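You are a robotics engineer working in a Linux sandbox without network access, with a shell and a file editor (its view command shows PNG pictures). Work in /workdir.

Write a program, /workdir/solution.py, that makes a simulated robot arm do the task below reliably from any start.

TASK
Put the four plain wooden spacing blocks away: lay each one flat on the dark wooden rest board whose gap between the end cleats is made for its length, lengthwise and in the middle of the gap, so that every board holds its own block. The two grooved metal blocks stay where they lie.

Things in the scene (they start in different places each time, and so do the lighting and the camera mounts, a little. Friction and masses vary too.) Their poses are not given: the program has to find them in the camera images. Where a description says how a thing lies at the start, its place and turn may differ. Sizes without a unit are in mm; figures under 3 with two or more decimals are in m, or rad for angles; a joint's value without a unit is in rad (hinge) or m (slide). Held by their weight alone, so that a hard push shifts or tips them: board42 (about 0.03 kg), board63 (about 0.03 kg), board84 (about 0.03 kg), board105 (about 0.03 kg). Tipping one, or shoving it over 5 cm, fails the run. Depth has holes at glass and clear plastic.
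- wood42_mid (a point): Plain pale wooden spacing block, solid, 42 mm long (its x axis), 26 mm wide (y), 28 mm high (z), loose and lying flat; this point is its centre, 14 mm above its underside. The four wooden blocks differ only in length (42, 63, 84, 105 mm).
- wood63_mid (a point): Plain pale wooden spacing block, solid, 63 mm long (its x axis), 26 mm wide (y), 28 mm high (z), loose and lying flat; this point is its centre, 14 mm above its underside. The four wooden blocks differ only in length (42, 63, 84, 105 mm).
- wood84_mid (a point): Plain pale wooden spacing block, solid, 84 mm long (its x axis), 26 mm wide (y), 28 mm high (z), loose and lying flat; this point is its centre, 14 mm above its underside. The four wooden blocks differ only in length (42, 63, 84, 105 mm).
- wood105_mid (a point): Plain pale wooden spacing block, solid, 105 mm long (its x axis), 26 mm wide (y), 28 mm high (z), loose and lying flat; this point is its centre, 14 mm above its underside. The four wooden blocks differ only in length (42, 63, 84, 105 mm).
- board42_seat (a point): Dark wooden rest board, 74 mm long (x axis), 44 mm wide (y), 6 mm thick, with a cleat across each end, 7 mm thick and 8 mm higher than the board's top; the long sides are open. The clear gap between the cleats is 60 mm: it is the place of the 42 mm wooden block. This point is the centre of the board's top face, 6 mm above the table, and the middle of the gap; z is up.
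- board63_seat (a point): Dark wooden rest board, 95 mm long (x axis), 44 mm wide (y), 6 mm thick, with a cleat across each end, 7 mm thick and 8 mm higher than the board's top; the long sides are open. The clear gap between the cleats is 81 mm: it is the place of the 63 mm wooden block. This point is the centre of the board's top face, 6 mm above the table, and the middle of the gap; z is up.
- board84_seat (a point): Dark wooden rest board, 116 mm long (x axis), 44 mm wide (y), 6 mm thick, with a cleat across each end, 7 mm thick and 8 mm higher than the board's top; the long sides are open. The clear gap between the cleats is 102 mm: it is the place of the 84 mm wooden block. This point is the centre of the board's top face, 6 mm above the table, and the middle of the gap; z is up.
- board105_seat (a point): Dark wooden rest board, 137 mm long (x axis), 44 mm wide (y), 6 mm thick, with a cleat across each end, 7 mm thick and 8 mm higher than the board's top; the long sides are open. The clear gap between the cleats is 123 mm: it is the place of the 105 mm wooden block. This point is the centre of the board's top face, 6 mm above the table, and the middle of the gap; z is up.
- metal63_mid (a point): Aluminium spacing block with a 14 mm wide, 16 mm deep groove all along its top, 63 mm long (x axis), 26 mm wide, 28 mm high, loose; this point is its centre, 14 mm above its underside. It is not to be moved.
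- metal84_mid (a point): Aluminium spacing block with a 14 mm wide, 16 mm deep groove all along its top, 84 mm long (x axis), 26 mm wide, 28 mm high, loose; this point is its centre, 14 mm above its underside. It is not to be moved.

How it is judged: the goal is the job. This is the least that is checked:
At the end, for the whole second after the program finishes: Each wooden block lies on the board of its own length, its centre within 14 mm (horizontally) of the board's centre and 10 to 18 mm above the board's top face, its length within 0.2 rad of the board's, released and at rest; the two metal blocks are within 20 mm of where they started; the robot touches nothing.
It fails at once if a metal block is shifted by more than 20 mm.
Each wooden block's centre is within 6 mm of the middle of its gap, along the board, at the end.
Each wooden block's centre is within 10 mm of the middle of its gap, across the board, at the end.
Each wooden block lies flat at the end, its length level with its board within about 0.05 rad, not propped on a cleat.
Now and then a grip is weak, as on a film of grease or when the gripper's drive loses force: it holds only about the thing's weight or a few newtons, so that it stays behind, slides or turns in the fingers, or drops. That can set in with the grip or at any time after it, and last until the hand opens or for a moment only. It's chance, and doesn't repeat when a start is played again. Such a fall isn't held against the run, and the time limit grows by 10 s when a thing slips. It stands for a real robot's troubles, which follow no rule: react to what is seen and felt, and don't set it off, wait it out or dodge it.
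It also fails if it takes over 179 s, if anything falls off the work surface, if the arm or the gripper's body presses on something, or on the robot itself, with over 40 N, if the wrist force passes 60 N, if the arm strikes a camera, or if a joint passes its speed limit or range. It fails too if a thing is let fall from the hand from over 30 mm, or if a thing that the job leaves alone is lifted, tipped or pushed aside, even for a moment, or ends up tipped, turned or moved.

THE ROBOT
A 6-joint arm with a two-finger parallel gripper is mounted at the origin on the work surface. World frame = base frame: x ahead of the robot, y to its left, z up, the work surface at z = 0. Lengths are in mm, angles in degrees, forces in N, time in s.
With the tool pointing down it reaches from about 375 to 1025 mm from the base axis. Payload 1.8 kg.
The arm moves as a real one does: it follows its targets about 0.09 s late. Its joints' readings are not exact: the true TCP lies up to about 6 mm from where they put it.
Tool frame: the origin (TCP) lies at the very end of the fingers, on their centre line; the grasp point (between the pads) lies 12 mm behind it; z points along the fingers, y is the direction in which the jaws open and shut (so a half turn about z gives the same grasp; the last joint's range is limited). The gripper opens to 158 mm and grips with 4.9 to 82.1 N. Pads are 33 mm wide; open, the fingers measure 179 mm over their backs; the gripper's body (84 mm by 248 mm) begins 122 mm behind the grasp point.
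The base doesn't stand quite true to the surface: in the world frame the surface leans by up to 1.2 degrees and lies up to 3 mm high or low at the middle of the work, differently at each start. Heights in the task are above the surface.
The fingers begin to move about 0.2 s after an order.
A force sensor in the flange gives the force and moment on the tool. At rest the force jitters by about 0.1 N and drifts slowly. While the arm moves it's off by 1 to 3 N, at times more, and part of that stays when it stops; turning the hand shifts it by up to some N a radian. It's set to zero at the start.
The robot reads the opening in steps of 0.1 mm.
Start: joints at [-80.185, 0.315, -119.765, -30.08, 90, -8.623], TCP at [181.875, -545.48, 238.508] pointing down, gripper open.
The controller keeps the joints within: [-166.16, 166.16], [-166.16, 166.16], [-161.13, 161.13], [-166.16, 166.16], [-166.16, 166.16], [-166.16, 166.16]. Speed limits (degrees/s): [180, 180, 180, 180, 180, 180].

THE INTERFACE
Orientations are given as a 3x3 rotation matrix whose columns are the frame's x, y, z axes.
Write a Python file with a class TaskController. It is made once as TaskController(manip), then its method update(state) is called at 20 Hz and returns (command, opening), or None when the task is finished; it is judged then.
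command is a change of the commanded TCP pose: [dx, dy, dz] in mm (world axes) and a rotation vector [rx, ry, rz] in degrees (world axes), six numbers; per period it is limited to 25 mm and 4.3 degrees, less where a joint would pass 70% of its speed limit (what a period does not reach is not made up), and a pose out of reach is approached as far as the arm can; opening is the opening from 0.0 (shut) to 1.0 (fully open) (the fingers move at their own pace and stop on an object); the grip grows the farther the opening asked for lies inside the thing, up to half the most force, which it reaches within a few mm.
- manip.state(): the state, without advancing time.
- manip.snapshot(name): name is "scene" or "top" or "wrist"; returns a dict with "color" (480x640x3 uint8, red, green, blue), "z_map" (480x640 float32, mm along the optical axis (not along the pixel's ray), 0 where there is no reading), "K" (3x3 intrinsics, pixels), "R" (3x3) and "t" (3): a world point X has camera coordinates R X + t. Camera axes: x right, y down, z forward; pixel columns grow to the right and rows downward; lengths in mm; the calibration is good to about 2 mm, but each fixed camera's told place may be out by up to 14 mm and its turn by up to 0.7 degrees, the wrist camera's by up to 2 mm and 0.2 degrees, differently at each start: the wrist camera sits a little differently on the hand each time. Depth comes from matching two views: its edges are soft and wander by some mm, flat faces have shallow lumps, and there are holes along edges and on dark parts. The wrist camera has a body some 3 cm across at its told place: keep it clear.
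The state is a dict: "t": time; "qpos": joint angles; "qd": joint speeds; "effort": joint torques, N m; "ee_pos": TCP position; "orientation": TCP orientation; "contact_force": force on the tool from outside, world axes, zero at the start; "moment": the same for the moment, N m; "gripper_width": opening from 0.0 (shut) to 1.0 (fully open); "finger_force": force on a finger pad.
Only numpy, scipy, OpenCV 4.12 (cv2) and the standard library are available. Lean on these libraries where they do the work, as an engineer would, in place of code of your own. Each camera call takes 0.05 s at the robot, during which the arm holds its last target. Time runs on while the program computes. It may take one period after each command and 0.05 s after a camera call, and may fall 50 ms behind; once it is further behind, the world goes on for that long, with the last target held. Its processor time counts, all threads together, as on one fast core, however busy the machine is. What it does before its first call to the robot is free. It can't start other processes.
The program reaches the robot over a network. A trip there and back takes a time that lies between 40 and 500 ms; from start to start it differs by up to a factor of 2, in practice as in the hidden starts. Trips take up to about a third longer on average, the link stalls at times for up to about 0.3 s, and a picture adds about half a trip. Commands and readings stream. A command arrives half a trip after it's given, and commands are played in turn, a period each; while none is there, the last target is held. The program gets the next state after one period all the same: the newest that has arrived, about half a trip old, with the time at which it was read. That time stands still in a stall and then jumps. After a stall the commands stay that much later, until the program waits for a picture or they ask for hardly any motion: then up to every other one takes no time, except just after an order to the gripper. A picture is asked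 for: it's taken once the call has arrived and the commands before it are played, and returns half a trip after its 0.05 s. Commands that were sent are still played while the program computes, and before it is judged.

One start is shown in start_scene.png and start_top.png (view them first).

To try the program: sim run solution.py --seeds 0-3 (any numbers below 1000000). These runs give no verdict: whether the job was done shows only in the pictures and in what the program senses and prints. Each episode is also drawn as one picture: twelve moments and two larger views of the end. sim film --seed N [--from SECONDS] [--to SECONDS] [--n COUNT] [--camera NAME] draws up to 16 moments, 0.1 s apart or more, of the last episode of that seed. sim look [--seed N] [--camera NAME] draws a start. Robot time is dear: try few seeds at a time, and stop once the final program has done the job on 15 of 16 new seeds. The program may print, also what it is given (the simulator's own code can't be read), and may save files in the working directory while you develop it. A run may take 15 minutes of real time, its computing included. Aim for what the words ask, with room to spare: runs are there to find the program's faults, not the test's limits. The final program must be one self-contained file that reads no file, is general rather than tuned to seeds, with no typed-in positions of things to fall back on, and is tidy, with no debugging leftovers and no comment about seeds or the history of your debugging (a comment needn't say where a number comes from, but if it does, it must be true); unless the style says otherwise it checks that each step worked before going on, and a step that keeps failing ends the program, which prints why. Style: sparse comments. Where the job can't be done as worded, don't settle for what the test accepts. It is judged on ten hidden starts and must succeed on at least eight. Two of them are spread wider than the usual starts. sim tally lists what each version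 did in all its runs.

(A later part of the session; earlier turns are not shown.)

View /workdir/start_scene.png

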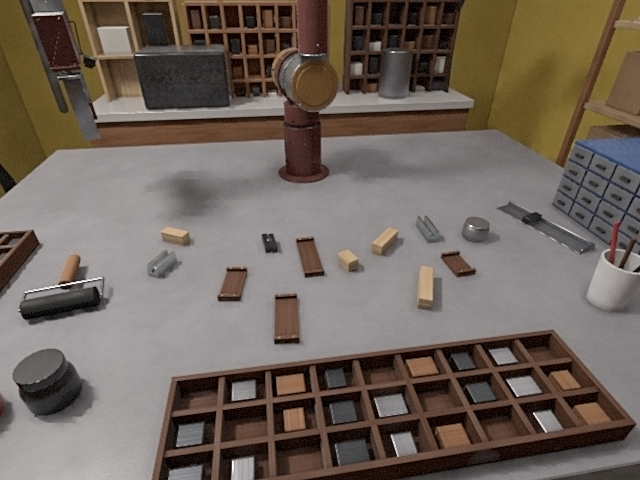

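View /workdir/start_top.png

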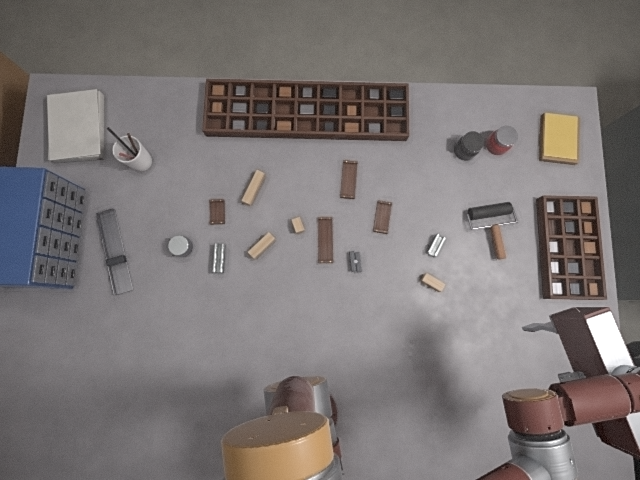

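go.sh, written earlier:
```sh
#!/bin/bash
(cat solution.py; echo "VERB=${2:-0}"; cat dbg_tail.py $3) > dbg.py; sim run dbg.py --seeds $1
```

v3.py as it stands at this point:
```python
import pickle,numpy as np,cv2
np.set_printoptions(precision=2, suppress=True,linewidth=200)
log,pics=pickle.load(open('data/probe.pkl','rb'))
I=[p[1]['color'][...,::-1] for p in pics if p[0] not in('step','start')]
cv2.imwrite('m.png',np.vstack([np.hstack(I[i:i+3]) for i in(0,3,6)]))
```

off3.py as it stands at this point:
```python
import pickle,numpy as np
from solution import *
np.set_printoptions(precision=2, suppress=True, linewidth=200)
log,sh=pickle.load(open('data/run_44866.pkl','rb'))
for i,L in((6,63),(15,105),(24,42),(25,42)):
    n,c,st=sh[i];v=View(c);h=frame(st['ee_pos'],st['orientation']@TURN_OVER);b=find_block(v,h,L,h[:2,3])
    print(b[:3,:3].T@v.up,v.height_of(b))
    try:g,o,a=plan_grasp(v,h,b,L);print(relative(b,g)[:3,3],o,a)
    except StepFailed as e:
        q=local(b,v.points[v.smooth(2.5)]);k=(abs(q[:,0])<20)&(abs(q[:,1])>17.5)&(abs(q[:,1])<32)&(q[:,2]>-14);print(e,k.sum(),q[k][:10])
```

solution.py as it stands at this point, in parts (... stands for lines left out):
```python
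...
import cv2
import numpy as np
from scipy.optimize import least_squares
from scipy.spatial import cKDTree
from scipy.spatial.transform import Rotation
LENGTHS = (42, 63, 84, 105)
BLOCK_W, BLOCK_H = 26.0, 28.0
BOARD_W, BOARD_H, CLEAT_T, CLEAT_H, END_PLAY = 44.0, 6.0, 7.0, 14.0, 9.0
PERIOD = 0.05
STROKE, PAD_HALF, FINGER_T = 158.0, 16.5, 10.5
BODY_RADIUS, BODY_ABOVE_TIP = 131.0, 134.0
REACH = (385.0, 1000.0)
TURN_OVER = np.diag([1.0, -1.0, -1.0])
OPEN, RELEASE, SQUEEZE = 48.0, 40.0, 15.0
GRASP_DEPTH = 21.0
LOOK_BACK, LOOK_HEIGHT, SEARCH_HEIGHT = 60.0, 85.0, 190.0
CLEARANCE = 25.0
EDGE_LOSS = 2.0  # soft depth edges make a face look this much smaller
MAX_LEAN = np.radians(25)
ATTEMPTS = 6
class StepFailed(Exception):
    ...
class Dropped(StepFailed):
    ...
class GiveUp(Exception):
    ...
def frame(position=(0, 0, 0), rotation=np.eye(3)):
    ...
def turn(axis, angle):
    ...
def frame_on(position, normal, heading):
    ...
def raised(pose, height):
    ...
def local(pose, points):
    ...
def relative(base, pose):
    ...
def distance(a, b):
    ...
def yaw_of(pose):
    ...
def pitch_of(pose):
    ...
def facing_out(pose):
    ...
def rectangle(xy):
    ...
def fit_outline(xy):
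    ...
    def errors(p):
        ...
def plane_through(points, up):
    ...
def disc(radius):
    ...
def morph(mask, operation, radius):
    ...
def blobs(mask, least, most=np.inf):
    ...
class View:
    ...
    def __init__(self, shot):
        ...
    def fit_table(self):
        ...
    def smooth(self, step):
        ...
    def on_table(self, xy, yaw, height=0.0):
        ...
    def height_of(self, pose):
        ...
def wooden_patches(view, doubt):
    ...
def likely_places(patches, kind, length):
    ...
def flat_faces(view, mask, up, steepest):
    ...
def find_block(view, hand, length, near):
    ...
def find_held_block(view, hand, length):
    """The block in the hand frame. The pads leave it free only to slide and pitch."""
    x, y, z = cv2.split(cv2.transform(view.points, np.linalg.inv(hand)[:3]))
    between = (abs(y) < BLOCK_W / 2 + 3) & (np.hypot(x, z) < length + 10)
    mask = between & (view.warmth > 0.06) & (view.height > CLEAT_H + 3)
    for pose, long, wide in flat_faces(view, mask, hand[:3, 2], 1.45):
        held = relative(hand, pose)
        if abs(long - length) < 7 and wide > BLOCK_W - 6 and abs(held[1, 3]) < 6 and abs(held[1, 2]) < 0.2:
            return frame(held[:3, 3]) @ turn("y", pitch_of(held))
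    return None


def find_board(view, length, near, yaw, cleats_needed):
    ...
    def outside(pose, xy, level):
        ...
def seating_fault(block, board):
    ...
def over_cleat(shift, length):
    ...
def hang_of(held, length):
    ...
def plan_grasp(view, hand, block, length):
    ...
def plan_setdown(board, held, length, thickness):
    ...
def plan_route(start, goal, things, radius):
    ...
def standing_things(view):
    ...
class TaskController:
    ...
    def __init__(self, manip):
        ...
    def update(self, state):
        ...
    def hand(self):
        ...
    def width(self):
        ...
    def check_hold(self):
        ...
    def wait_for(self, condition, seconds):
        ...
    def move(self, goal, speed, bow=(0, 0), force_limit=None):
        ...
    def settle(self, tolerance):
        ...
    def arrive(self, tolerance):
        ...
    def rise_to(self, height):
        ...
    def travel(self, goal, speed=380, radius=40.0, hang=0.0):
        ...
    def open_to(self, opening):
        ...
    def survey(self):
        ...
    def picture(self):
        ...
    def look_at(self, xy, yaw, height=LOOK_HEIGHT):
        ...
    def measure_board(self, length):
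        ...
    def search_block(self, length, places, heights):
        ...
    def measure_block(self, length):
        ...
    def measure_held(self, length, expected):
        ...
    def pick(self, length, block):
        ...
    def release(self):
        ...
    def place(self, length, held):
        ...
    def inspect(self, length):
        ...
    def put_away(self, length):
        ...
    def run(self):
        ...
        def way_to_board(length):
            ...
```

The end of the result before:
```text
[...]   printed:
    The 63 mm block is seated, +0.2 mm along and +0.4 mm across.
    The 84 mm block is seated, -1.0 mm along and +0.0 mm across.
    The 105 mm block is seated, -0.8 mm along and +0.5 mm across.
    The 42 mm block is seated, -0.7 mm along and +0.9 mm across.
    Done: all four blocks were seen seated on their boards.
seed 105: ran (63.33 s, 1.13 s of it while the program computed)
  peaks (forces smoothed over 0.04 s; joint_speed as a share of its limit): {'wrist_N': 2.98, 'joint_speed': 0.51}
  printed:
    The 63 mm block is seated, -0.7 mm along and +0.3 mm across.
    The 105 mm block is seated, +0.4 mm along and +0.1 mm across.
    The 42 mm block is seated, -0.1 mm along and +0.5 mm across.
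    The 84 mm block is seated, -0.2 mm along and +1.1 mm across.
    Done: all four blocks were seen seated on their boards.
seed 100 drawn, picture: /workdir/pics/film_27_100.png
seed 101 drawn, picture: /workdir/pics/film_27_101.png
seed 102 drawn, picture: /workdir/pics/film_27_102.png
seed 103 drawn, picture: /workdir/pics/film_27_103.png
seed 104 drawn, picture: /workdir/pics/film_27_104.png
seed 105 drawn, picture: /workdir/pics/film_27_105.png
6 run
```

```bash
cd /workdir; sim run solution.py --seeds 106-110 | grep -v drawn; sim run solution.py --seeds 111-115 | grep -v drawn; python3 -c "
import cv2,glob,numpy as np
for k,r in enumerate((range(100,108),range(108,116))):
    I=[]
    for s in r:
        f=cv2.imread(glob.glob(f'pics/film_*_{s}.png')[-1])
        I.append(np.hstack([np.vstack([f[:225,:300],f[450:675,900:]]),f[675:1125,600:]]))
    cv2.imwrite(f'end{k}.png',np.vstack([np.hstack(I[i:i+2]) for i in range(0,8,2)]))"
```

View /workdir/end0.png

View /workdir/end1.png

```text
seed 106: ran (60.85 s, 1.09 s of it while the program computed)
  peaks (forces smoothed over 0.04 s; joint_speed as a share of its limit): {'wrist_N': 4.0, 'joint_speed': 0.52}
  printed:
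    The 42 mm block is seated, -0.7 mm along and +0.1 mm across.
    The 63 mm block is seated, -0.1 mm along and -0.2 mm across.
    The 105 mm block is seated, -0.4 mm along and +0.8 mm across.
    The 84 mm block is seated, -0.5 mm along and +0.2 mm across.
    Done: all four blocks were seen seated on their boards.
seed 107: ran (67.97 s, 0.97 s of it while the program computed)
  peaks (forces smoothed over 0.04 s; joint_speed as a share of its limit): {'wrist_N': 5.08, 'joint_speed': 0.51}
  printed:
    The 42 mm block is seated, -0.9 mm along and +0.4 mm across.
    The 63 mm block is seated, -0.4 mm along and +0.5 mm across.
    The 84 mm block is seated, -0.6 mm along and +0.8 mm across.
    The 105 mm block is seated, -0.3 mm along and +1.9 mm across.
    Done: all four blocks were seen seated on their boards.
seed 108: ran (70.77 s, 1.0 s of it while the program computed)
  peaks (forces smoothed over 0.04 s; joint_speed as a share of its limit): {'wrist_N': 4.28, 'joint_speed': 0.42}
  printed:
    The 84 mm block is seated, -0.3 mm along and +0.3 mm across.
    The 63 mm block is seated, -0.0 mm along and +0.0 mm across.
    The 42 mm block is seated, -0.4 mm along and +0.5 mm across.
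    The 105 mm block is seated, -0.9 mm along and +0.5 mm across.
    Done: all four blocks were seen seated on their boards.
seed 109: ran (67.78 s, 0.97 s of it while the program computed)
  peaks (forces smoothed over 0.04 s; joint_speed as a share of its limit): {'wrist_N': 3.79, 'joint_speed': 0.39}
  printed:
    The 105 mm block is seated, +0.2 mm along and +0.2 mm across.
    The 84 mm block is seated, +0.2 mm along and -0.5 mm across.
    The 63 mm block is seated, +0.1 mm along and +0.6 mm across.
    The 42 mm block is not seated yet: it slipped from the fingers.
    The 42 mm block is seated, -0.3 mm along and +0.8 mm across.
    Done: all four blocks were seen seated on their boards.
seed 110: ran (74.24 s, 1.07 s of it while the program computed)
  peaks (forces smoothed over 0.04 s; joint_speed as a share of its limit): {'wrist_N': 5.26, 'joint_speed': 0.59}
  printed:
    The 42 mm block is seated, -0.1 mm along and +0.6 mm across.
    The 84 mm block is seated, -0.2 mm along and -0.2 mm across.
    The 63 mm block is seated, +0.2 mm along and +0.3 mm across.
    The 105 mm block is not seated yet: it slipped from the fingers.
    The 105 mm block is seated, -0.1 mm along and -0.2 mm across.
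    Done: all four blocks were seen seated on their boards.
5 run
seed 111: ran (66.41 s, 1.04 s of it while the program computed)
  peaks (forces smoothed over 0.04 s; joint_speed as a share of its limit): {'wrist_N': 4.0, 'joint_speed': 0.59}
  printed:
    The 84 mm block is seated, +0.6 mm along and +0.7 mm across.
    The 105 mm block is not seated yet: it slipped from the fingers.
    The 105 mm block is seated, -0.5 mm along and +0.1 mm across.
    The 42 mm block is seated, -0.3 mm along and +0.9 mm across.
    The 63 mm block is seated, -0.8 mm along and +1.5 mm across.
    Done: all four blocks were seen seated on their boards.
seed 112: ran (77.14 s, 1.14 s of it while the program computed)
  peaks (forces smoothed over 0.04 s; joint_speed as a share of its limit): {'wrist_N': 5.23, 'joint_speed': 0.6}
  printed:
    The 84 mm block is not seated yet: it slipped from the fingers.
    The 84 mm block is seated, -0.7 mm along and +0.7 mm across.
    The 63 mm block is seated, -0.1 mm along and +0.6 mm across.
    The 105 mm block is seated, +0.2 mm along and +0.1 mm across.
    The 42 mm block is seated, -0.7 mm along and +0.9 mm across.
    Done: all four blocks were seen seated on their boards.
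seed 113: ran (71.28 s, 1.08 s of it while the program computed)
  peaks (forces smoothed over 0.04 s; joint_speed as a share of its limit): {'wrist_N': 10.41, 'joint_speed': 0.38}
  printed:
    The 63 mm block is seated, -0.9 mm along and +0.2 mm across.
    The 84 mm block is seated, -0.1 mm along and +0.6 mm across.
    The 42 mm block is not seated yet: it slipped from the fingers.
    The 42 mm block is seated, -0.7 mm along and -0.3 mm across.
    The 105 mm block is seated, -2.7 mm along and -0.1 mm across.
    Done: all four blocks were seen seated on their boards.
seed 114: ran (64.83 s, 1.08 s of it while the program computed)
  peaks (forces smoothed over 0.04 s; joint_speed as a share of its limit): {'wrist_N': 8.33, 'joint_speed': 0.54}
  printed:
    The 105 mm block is seated, +0.1 mm along and -0.9 mm across.
    The 84 mm block is seated, +0.6 mm along and +0.3 mm across.
    The 63 mm block is seated, -0.1 mm along and +0.7 mm across.
    The 42 mm block is seated, -0.4 mm along and +0.7 mm across.
    Done: all four blocks were seen seated on their boards.
seed 115: ran (68.48 s, 1.18 s of it while the program computed)
  peaks (forces smoothed over 0.04 s; joint_speed as a share of its limit): {'wrist_N': 3.91, 'joint_speed': 0.6}
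  printed:
    The 63 mm block is seated, +0.0 mm along and +0.3 mm across.
    The 105 mm block is seated, -2.1 mm along and +0.4 mm across.
    The 84 mm block is seated, -0.4 mm along and +1.2 mm across.
    The 42 mm block is seated, -0.3 mm along and +0.9 mm across.
    Done: all four blocks were seen seated on their boards.
5 run
```

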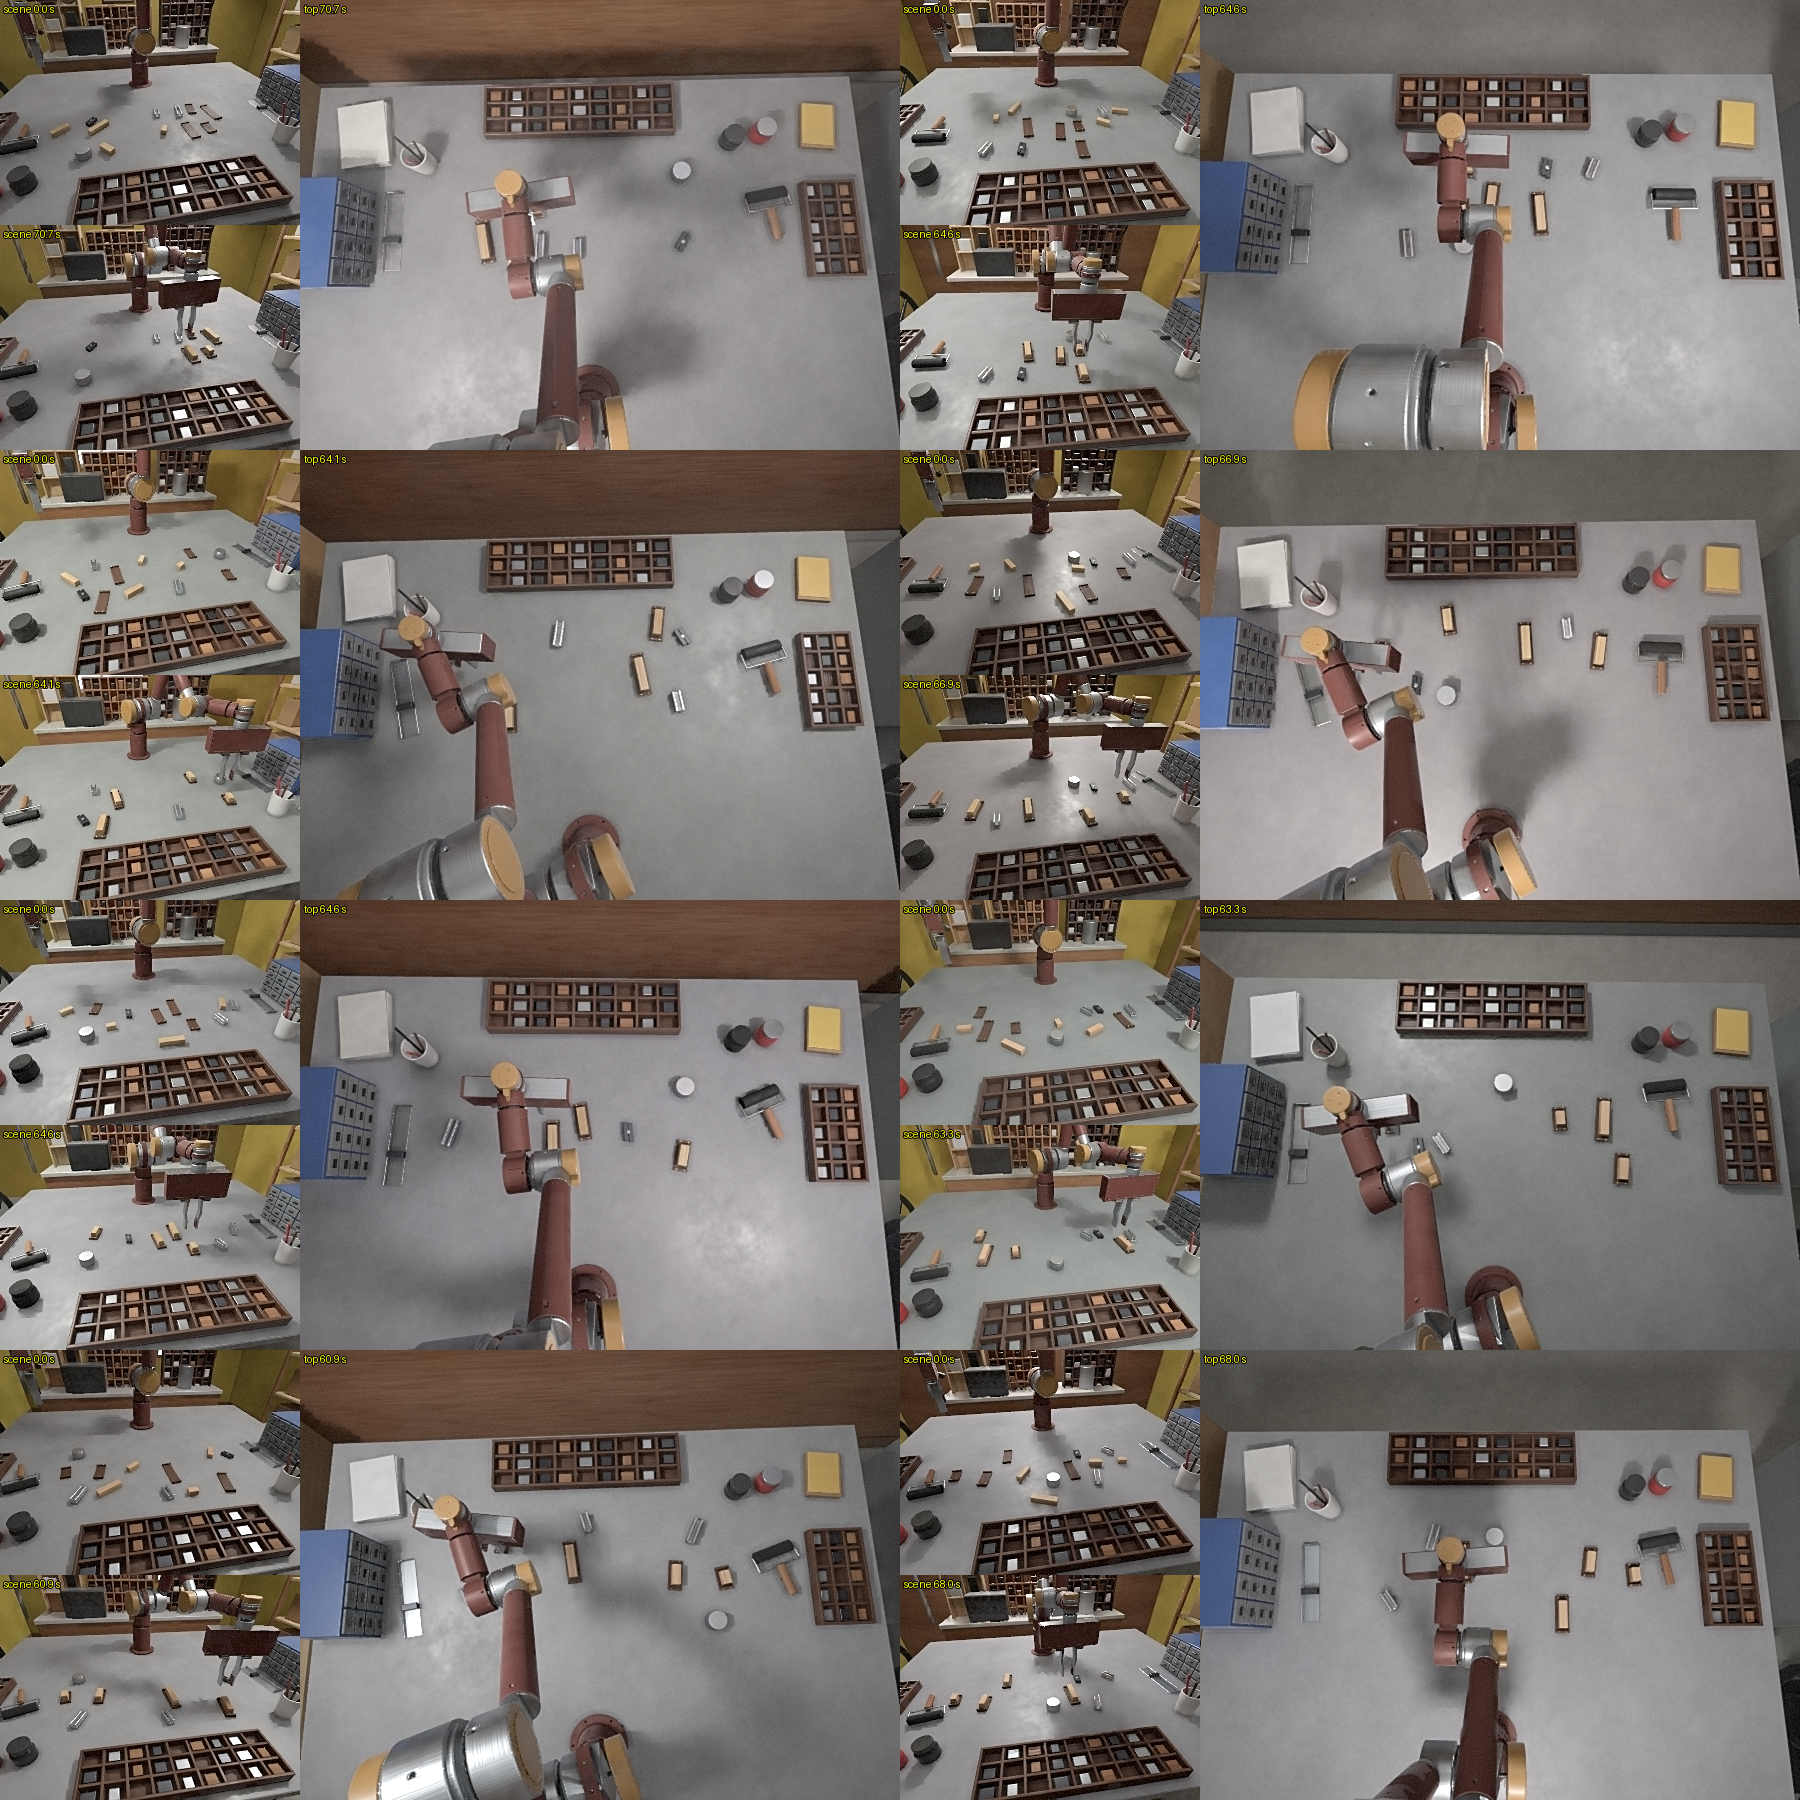

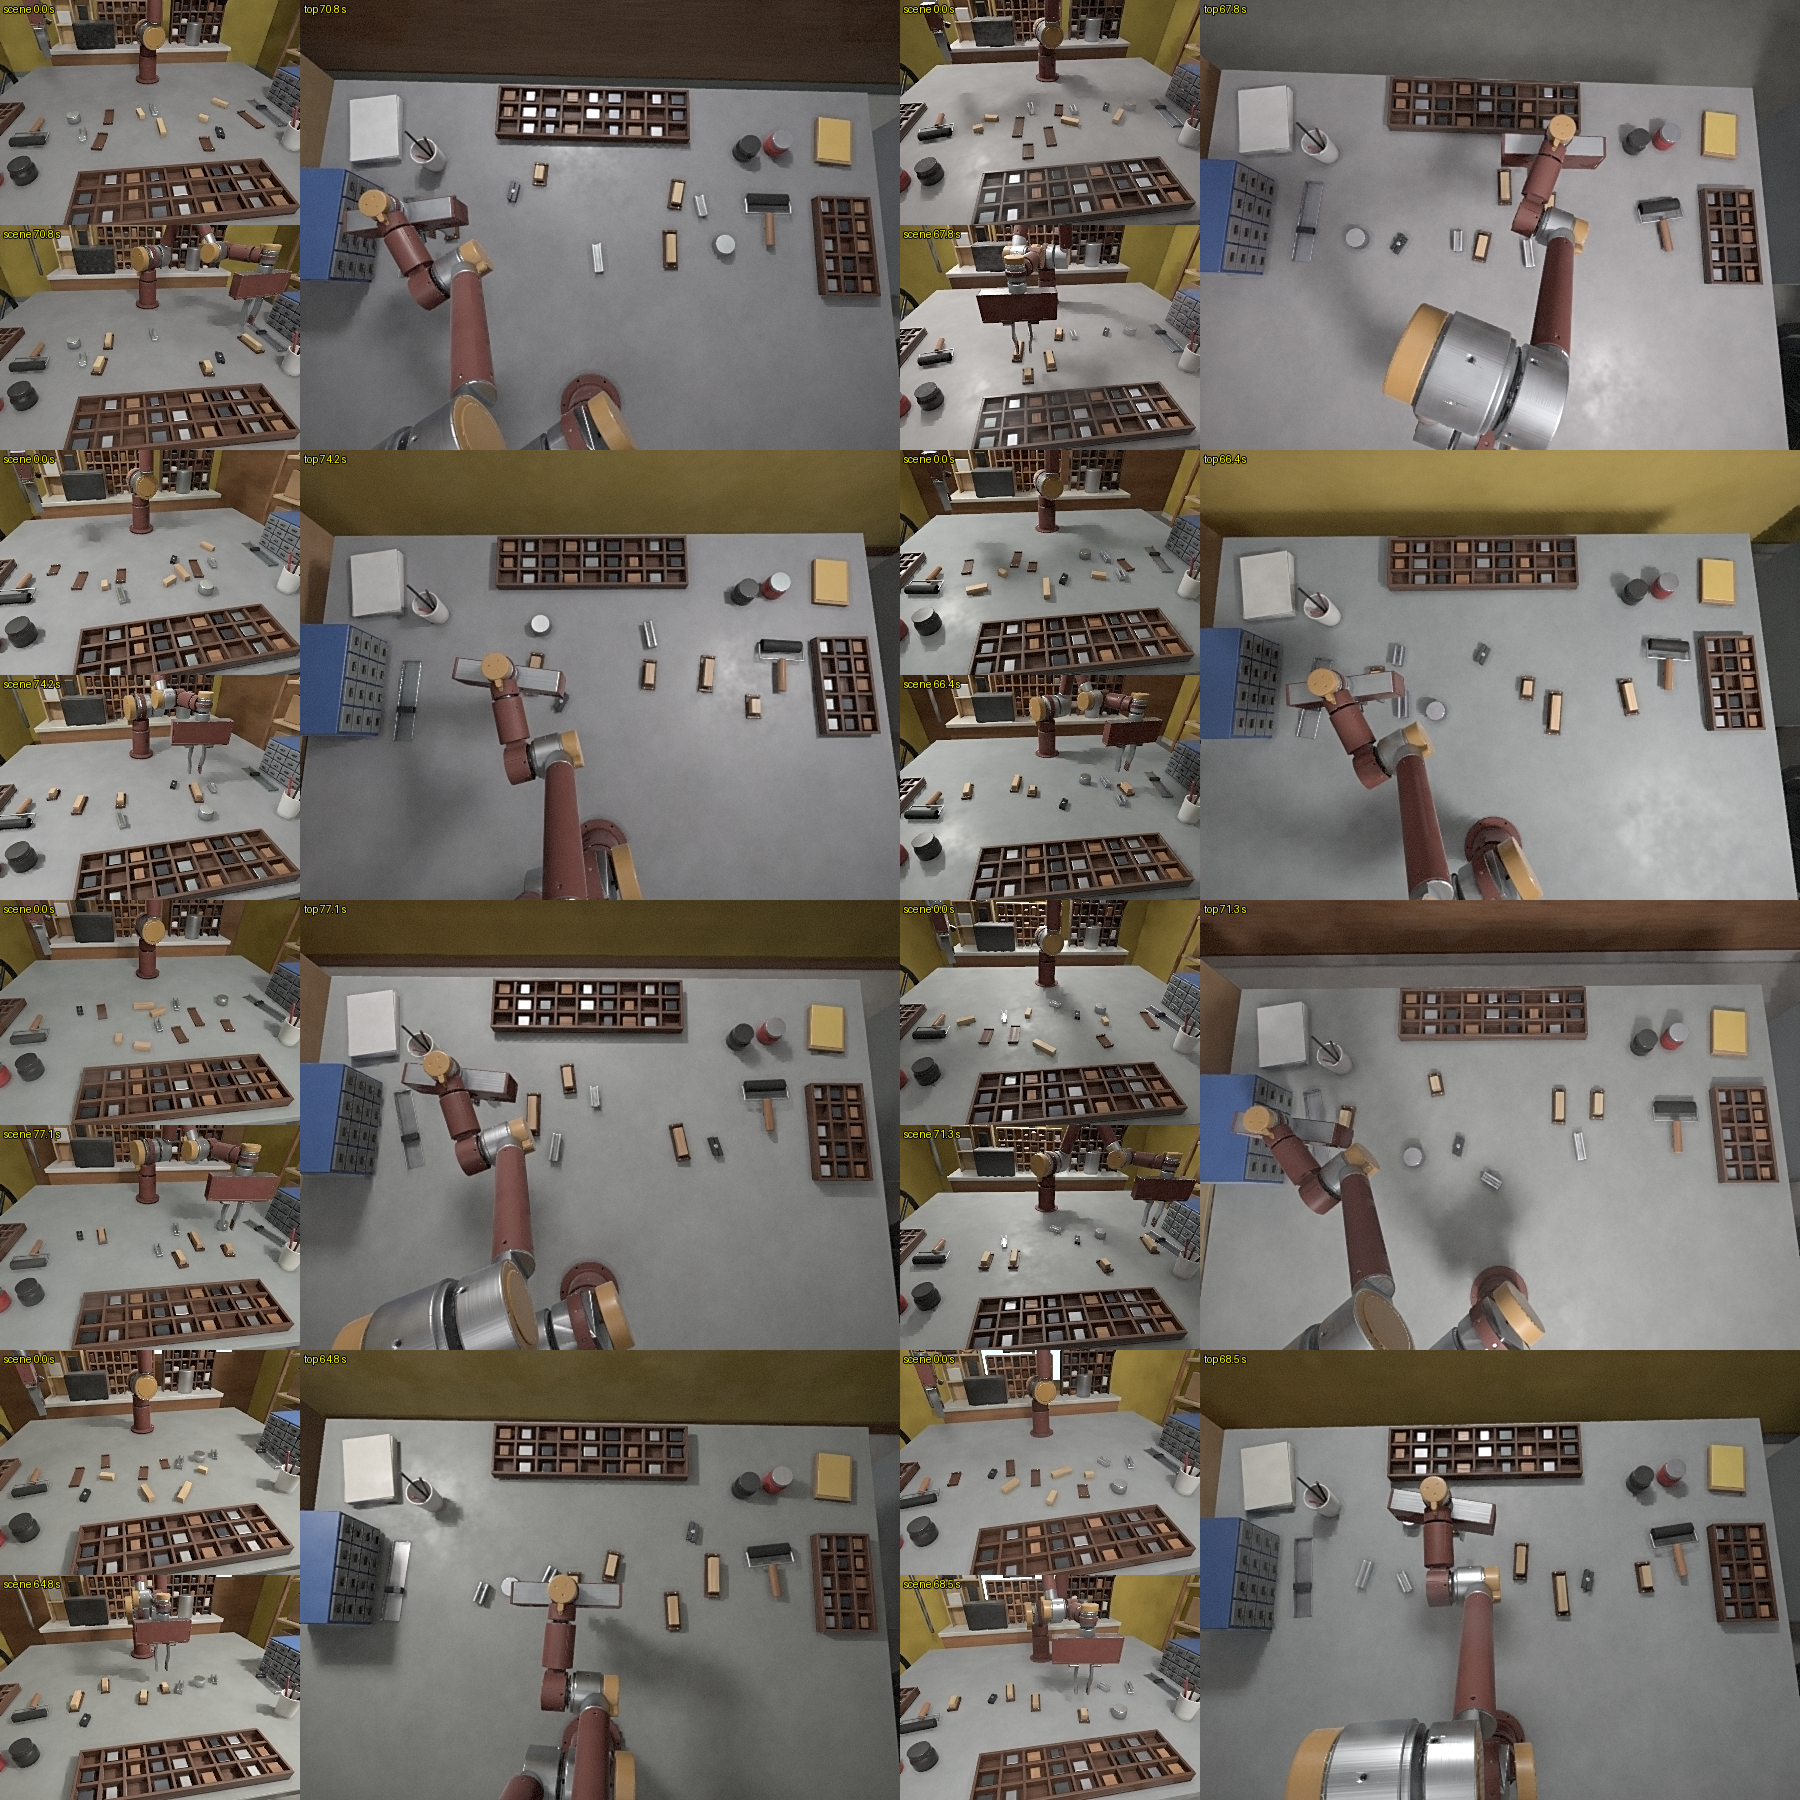

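```bash
cd /workdir; f=$(sim film --seed 113 --from 64.5 --to 70 --n 6 --camera scene | grep -o '/workdir.*png'); g=$(sim film --seed 113 --from 64.5 --to 70 --n 6 --camera wrist | grep -o '/workdir.*png'); h=$(sim look --seed 113 --camera top | grep -o '/workdir.*png'); python3 -c "
import cv2,numpy as np
I=[cv2.imread(x) for x in ('$f','$g','$h')];w=max(i.shape[1] for i in I)
cv2.imwrite('m.png',np.vstack([np.pad(i,((0,0),(0,w-i.shape[1]),(0,0))) for i in I]))"; sim tally; grep -n '#' solution.py
```

View /workdir/m.png

```text
version 1, probe.py: 5 runs, on seeds 1-5; peak wrist force 3 N, highest fall 0 mm, largest shift of a thing to be left alone 0 mm
version 2, probe2.py: 1 runs, on seeds 1; peak wrist force 1 N, highest fall 0 mm, largest shift of a thing to be left alone 0 mm
version 3, probe2.py: 1 runs, on seeds 1; peak wrist force 11 N, highest fall 0 mm, largest shift of a thing to be left alone 0 mm
version 4, dbg.py: 2 runs, on seeds 1-2; peak wrist force 1 N, highest fall 0 mm, largest shift of a thing to be left alone 0 mm
version 5, dbg.py: 2 runs, on seeds 1-2; peak wrist force 6 N, highest fall 0 mm, largest shift of a thing to be left alone 0 mm
version 6, dbg.py: 6 runs, on seeds 3-8; peak wrist force 8 N, highest fall 0 mm, largest shift of a thing to be left alone 0 mm
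version 7, dbg.py: 2 runs, on seeds 9-10; peak wrist force 6 N, highest fall 38 mm, largest shift of a thing to be left alone 4 mm
version 8, dbg.py: 1 runs, on seeds 10; peak wrist force 15 N, highest fall 28 mm, largest shift of a thing to be left alone 0 mm
version 9, dbg.py: 1 runs, on seeds 6; peak wrist force 7 N, highest fall 6 mm, largest shift of a thing to be left alone 0 mm
version 10, solution.py as it stands: 16 runs, on seeds 100-115; peak wrist force 10 N, highest fall 12 mm, largest shift of a thing to be left alone 0 mm
27:EDGE_LOSS = 2.0  # soft depth edges make a face look this much smaller
44:# ---------------------------------------------------------------- geometry
128:# -------------------------------------------------------------- perception
227:            # Eroding first parts faces that touch at a corner.
327:# ---------------------------------------------------------------- planning
425:# ----------------------------------------------------------------- control
477:        angle = np.linalg.norm((last - first) * (1, 3, 3))  # leaning swings the whole wrist
548:            # The arm starts off its commanded pose; after one move it comes to rest on it.
716:            # A falling block may have disturbed one that was already seated.
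```

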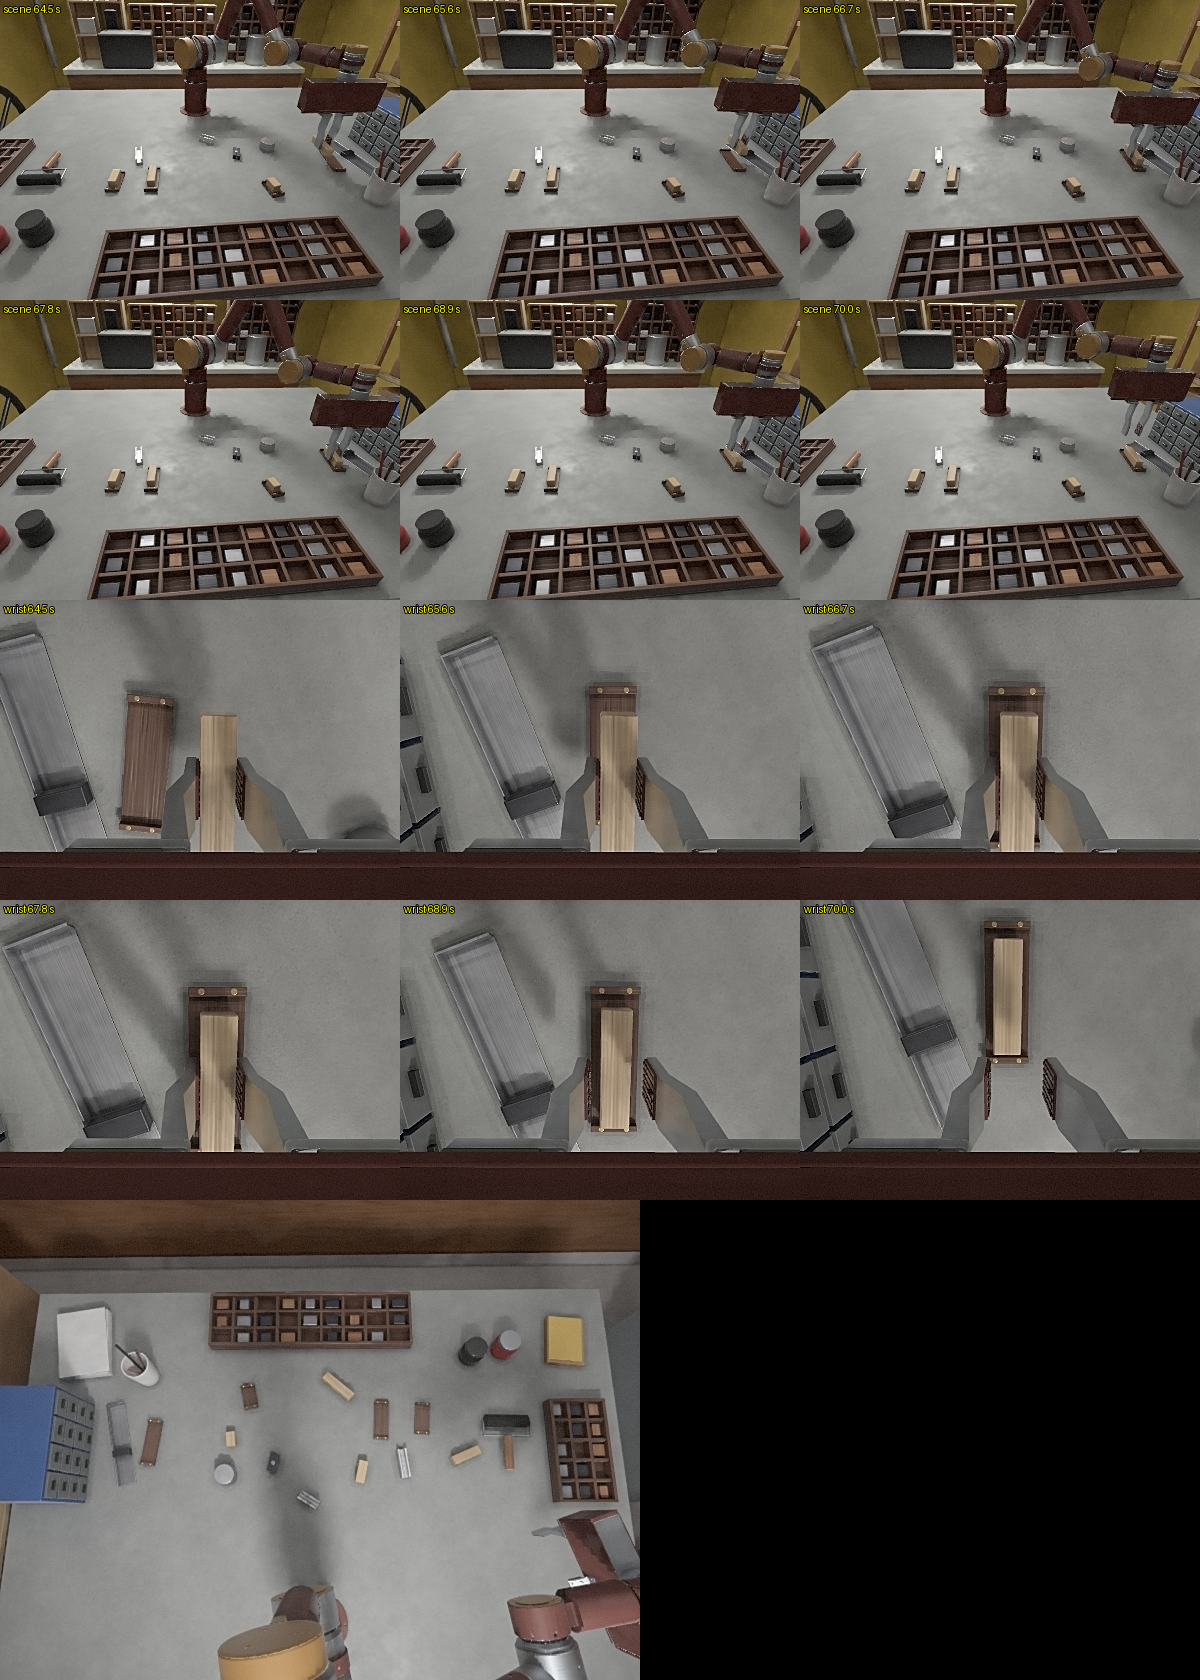

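```bash
cd /workdir; python3 - <<'E'
s=open('solution.py').read()
a='''        if abs(long - length) < 7 and wide > BLOCK_W - 6 and abs(held[1, 3]) < 6 and abs(held[1, 2]) < 0.2:
            return frame(held[:3, 3]) @ turn("y", pitch_of(held))
'''
b='''        square_to_pads = abs(held[1, 3]) < 6 and abs(held[1, 2]) < 0.2
        if square_to_pads and 0.8 * length < long < length + 7 and wide > BLOCK_W - 6:
            hidden = max(0, length - long)  # the gripper's body can hide the end far from the camera
            return frame(held[:3, 3]) @ turn("y", pitch_of(held)) @ frame((-hidden / 2, 0, 0))
'''
assert a in s
s=s.replace(a,b).replace("# Eroding first parts faces that touch at a corner.","# Erosion separates faces that touch at a corner.")
open('solution.py','w').write(s)
E
cat > off5.py <<'E'
import pickle,numpy as np
from solution import *
np.set_printoptions(precision=2, suppress=True)
_,pics=pickle.load(open('data/probe.pkl','rb'));n,c,st=[p for p in pics if p[0]=='d38'][0];h=frame(st['ee_pos'],st['orientation']@TURN_OVER)
for row in(420,388,382,372,360):
    z=c['z_map'].copy();z[row:]=90;print(row,find_held_block(View(dict(c,z_map=z)),h,105)[:3,3])
_,sh=pickle.load(open('data/run_44866.pkl','rb'));n,c,st=sh[36];v=View(c);h=frame(st['ee_pos'],st['orientation']@TURN_OVER);b=find_block(v,h,84,h[:2,3]);print(relative(b,plan_grasp(v,h,b,84)[0])[:3,3])
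E
python3 off5.py
cat > inj3.py <<'E'

# Test harness only: reports a sagging block once.
_D=TaskController
class TaskController(_D):
    once=True
    def measure_held(s,L,e):
        h=_D.measure_held(s,L,e)
        if s.once: s.once=False;return raised(h,-7.5)
        return h
E
./go.sh 113 0 inj3.py
```

```text
420 [ 6.21  0.99 12.19]
388 [ 6.39  0.99 12.2 ]
382 [ 6.39  0.98 12.21]
372 [ 6.4   0.98 12.22]
360 [ 6.4   0.98 12.22]
[  0.  -0. -10.]
seed 113: ran (73.43 s, 1.29 s of it while the program computed)
  peaks (forces smoothed over 0.04 s; joint_speed as a share of its limit): {'wrist_N': 3.96, 'joint_speed': 0.38}
  printed:
    The 63 mm block is not seated yet: it slid in the fingers and was set down again.
       SEAT ([-1.2, -0.1, 27.9], 0.6, 0.1) None
    The 63 mm block is seated, -1.2 mm along and -0.1 mm across.
       SEAT ([-0.9, 0.0, 27.8], -0.0, 0.0) None
    The 84 mm block is seated, -0.9 mm along and +0.0 mm across.
       SEAT ([-1.0, -0.4, 27.8], 0.5, -0.0) None
    The 42 mm block is seated, -1.0 mm along and -0.4 mm across.
       SEAT ([-0.4, 0.2, 27.6], -0.9, 0.0) None
    The 105 mm block is seated, -0.4 mm along and +0.2 mm across.
    Done: all four blocks were seen seated on their boards.
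    data/run_5009.pkl 28 pics, t 71.5833
seed 113 drawn, picture: /workdir/pics/film_38_113.png
1 run
```

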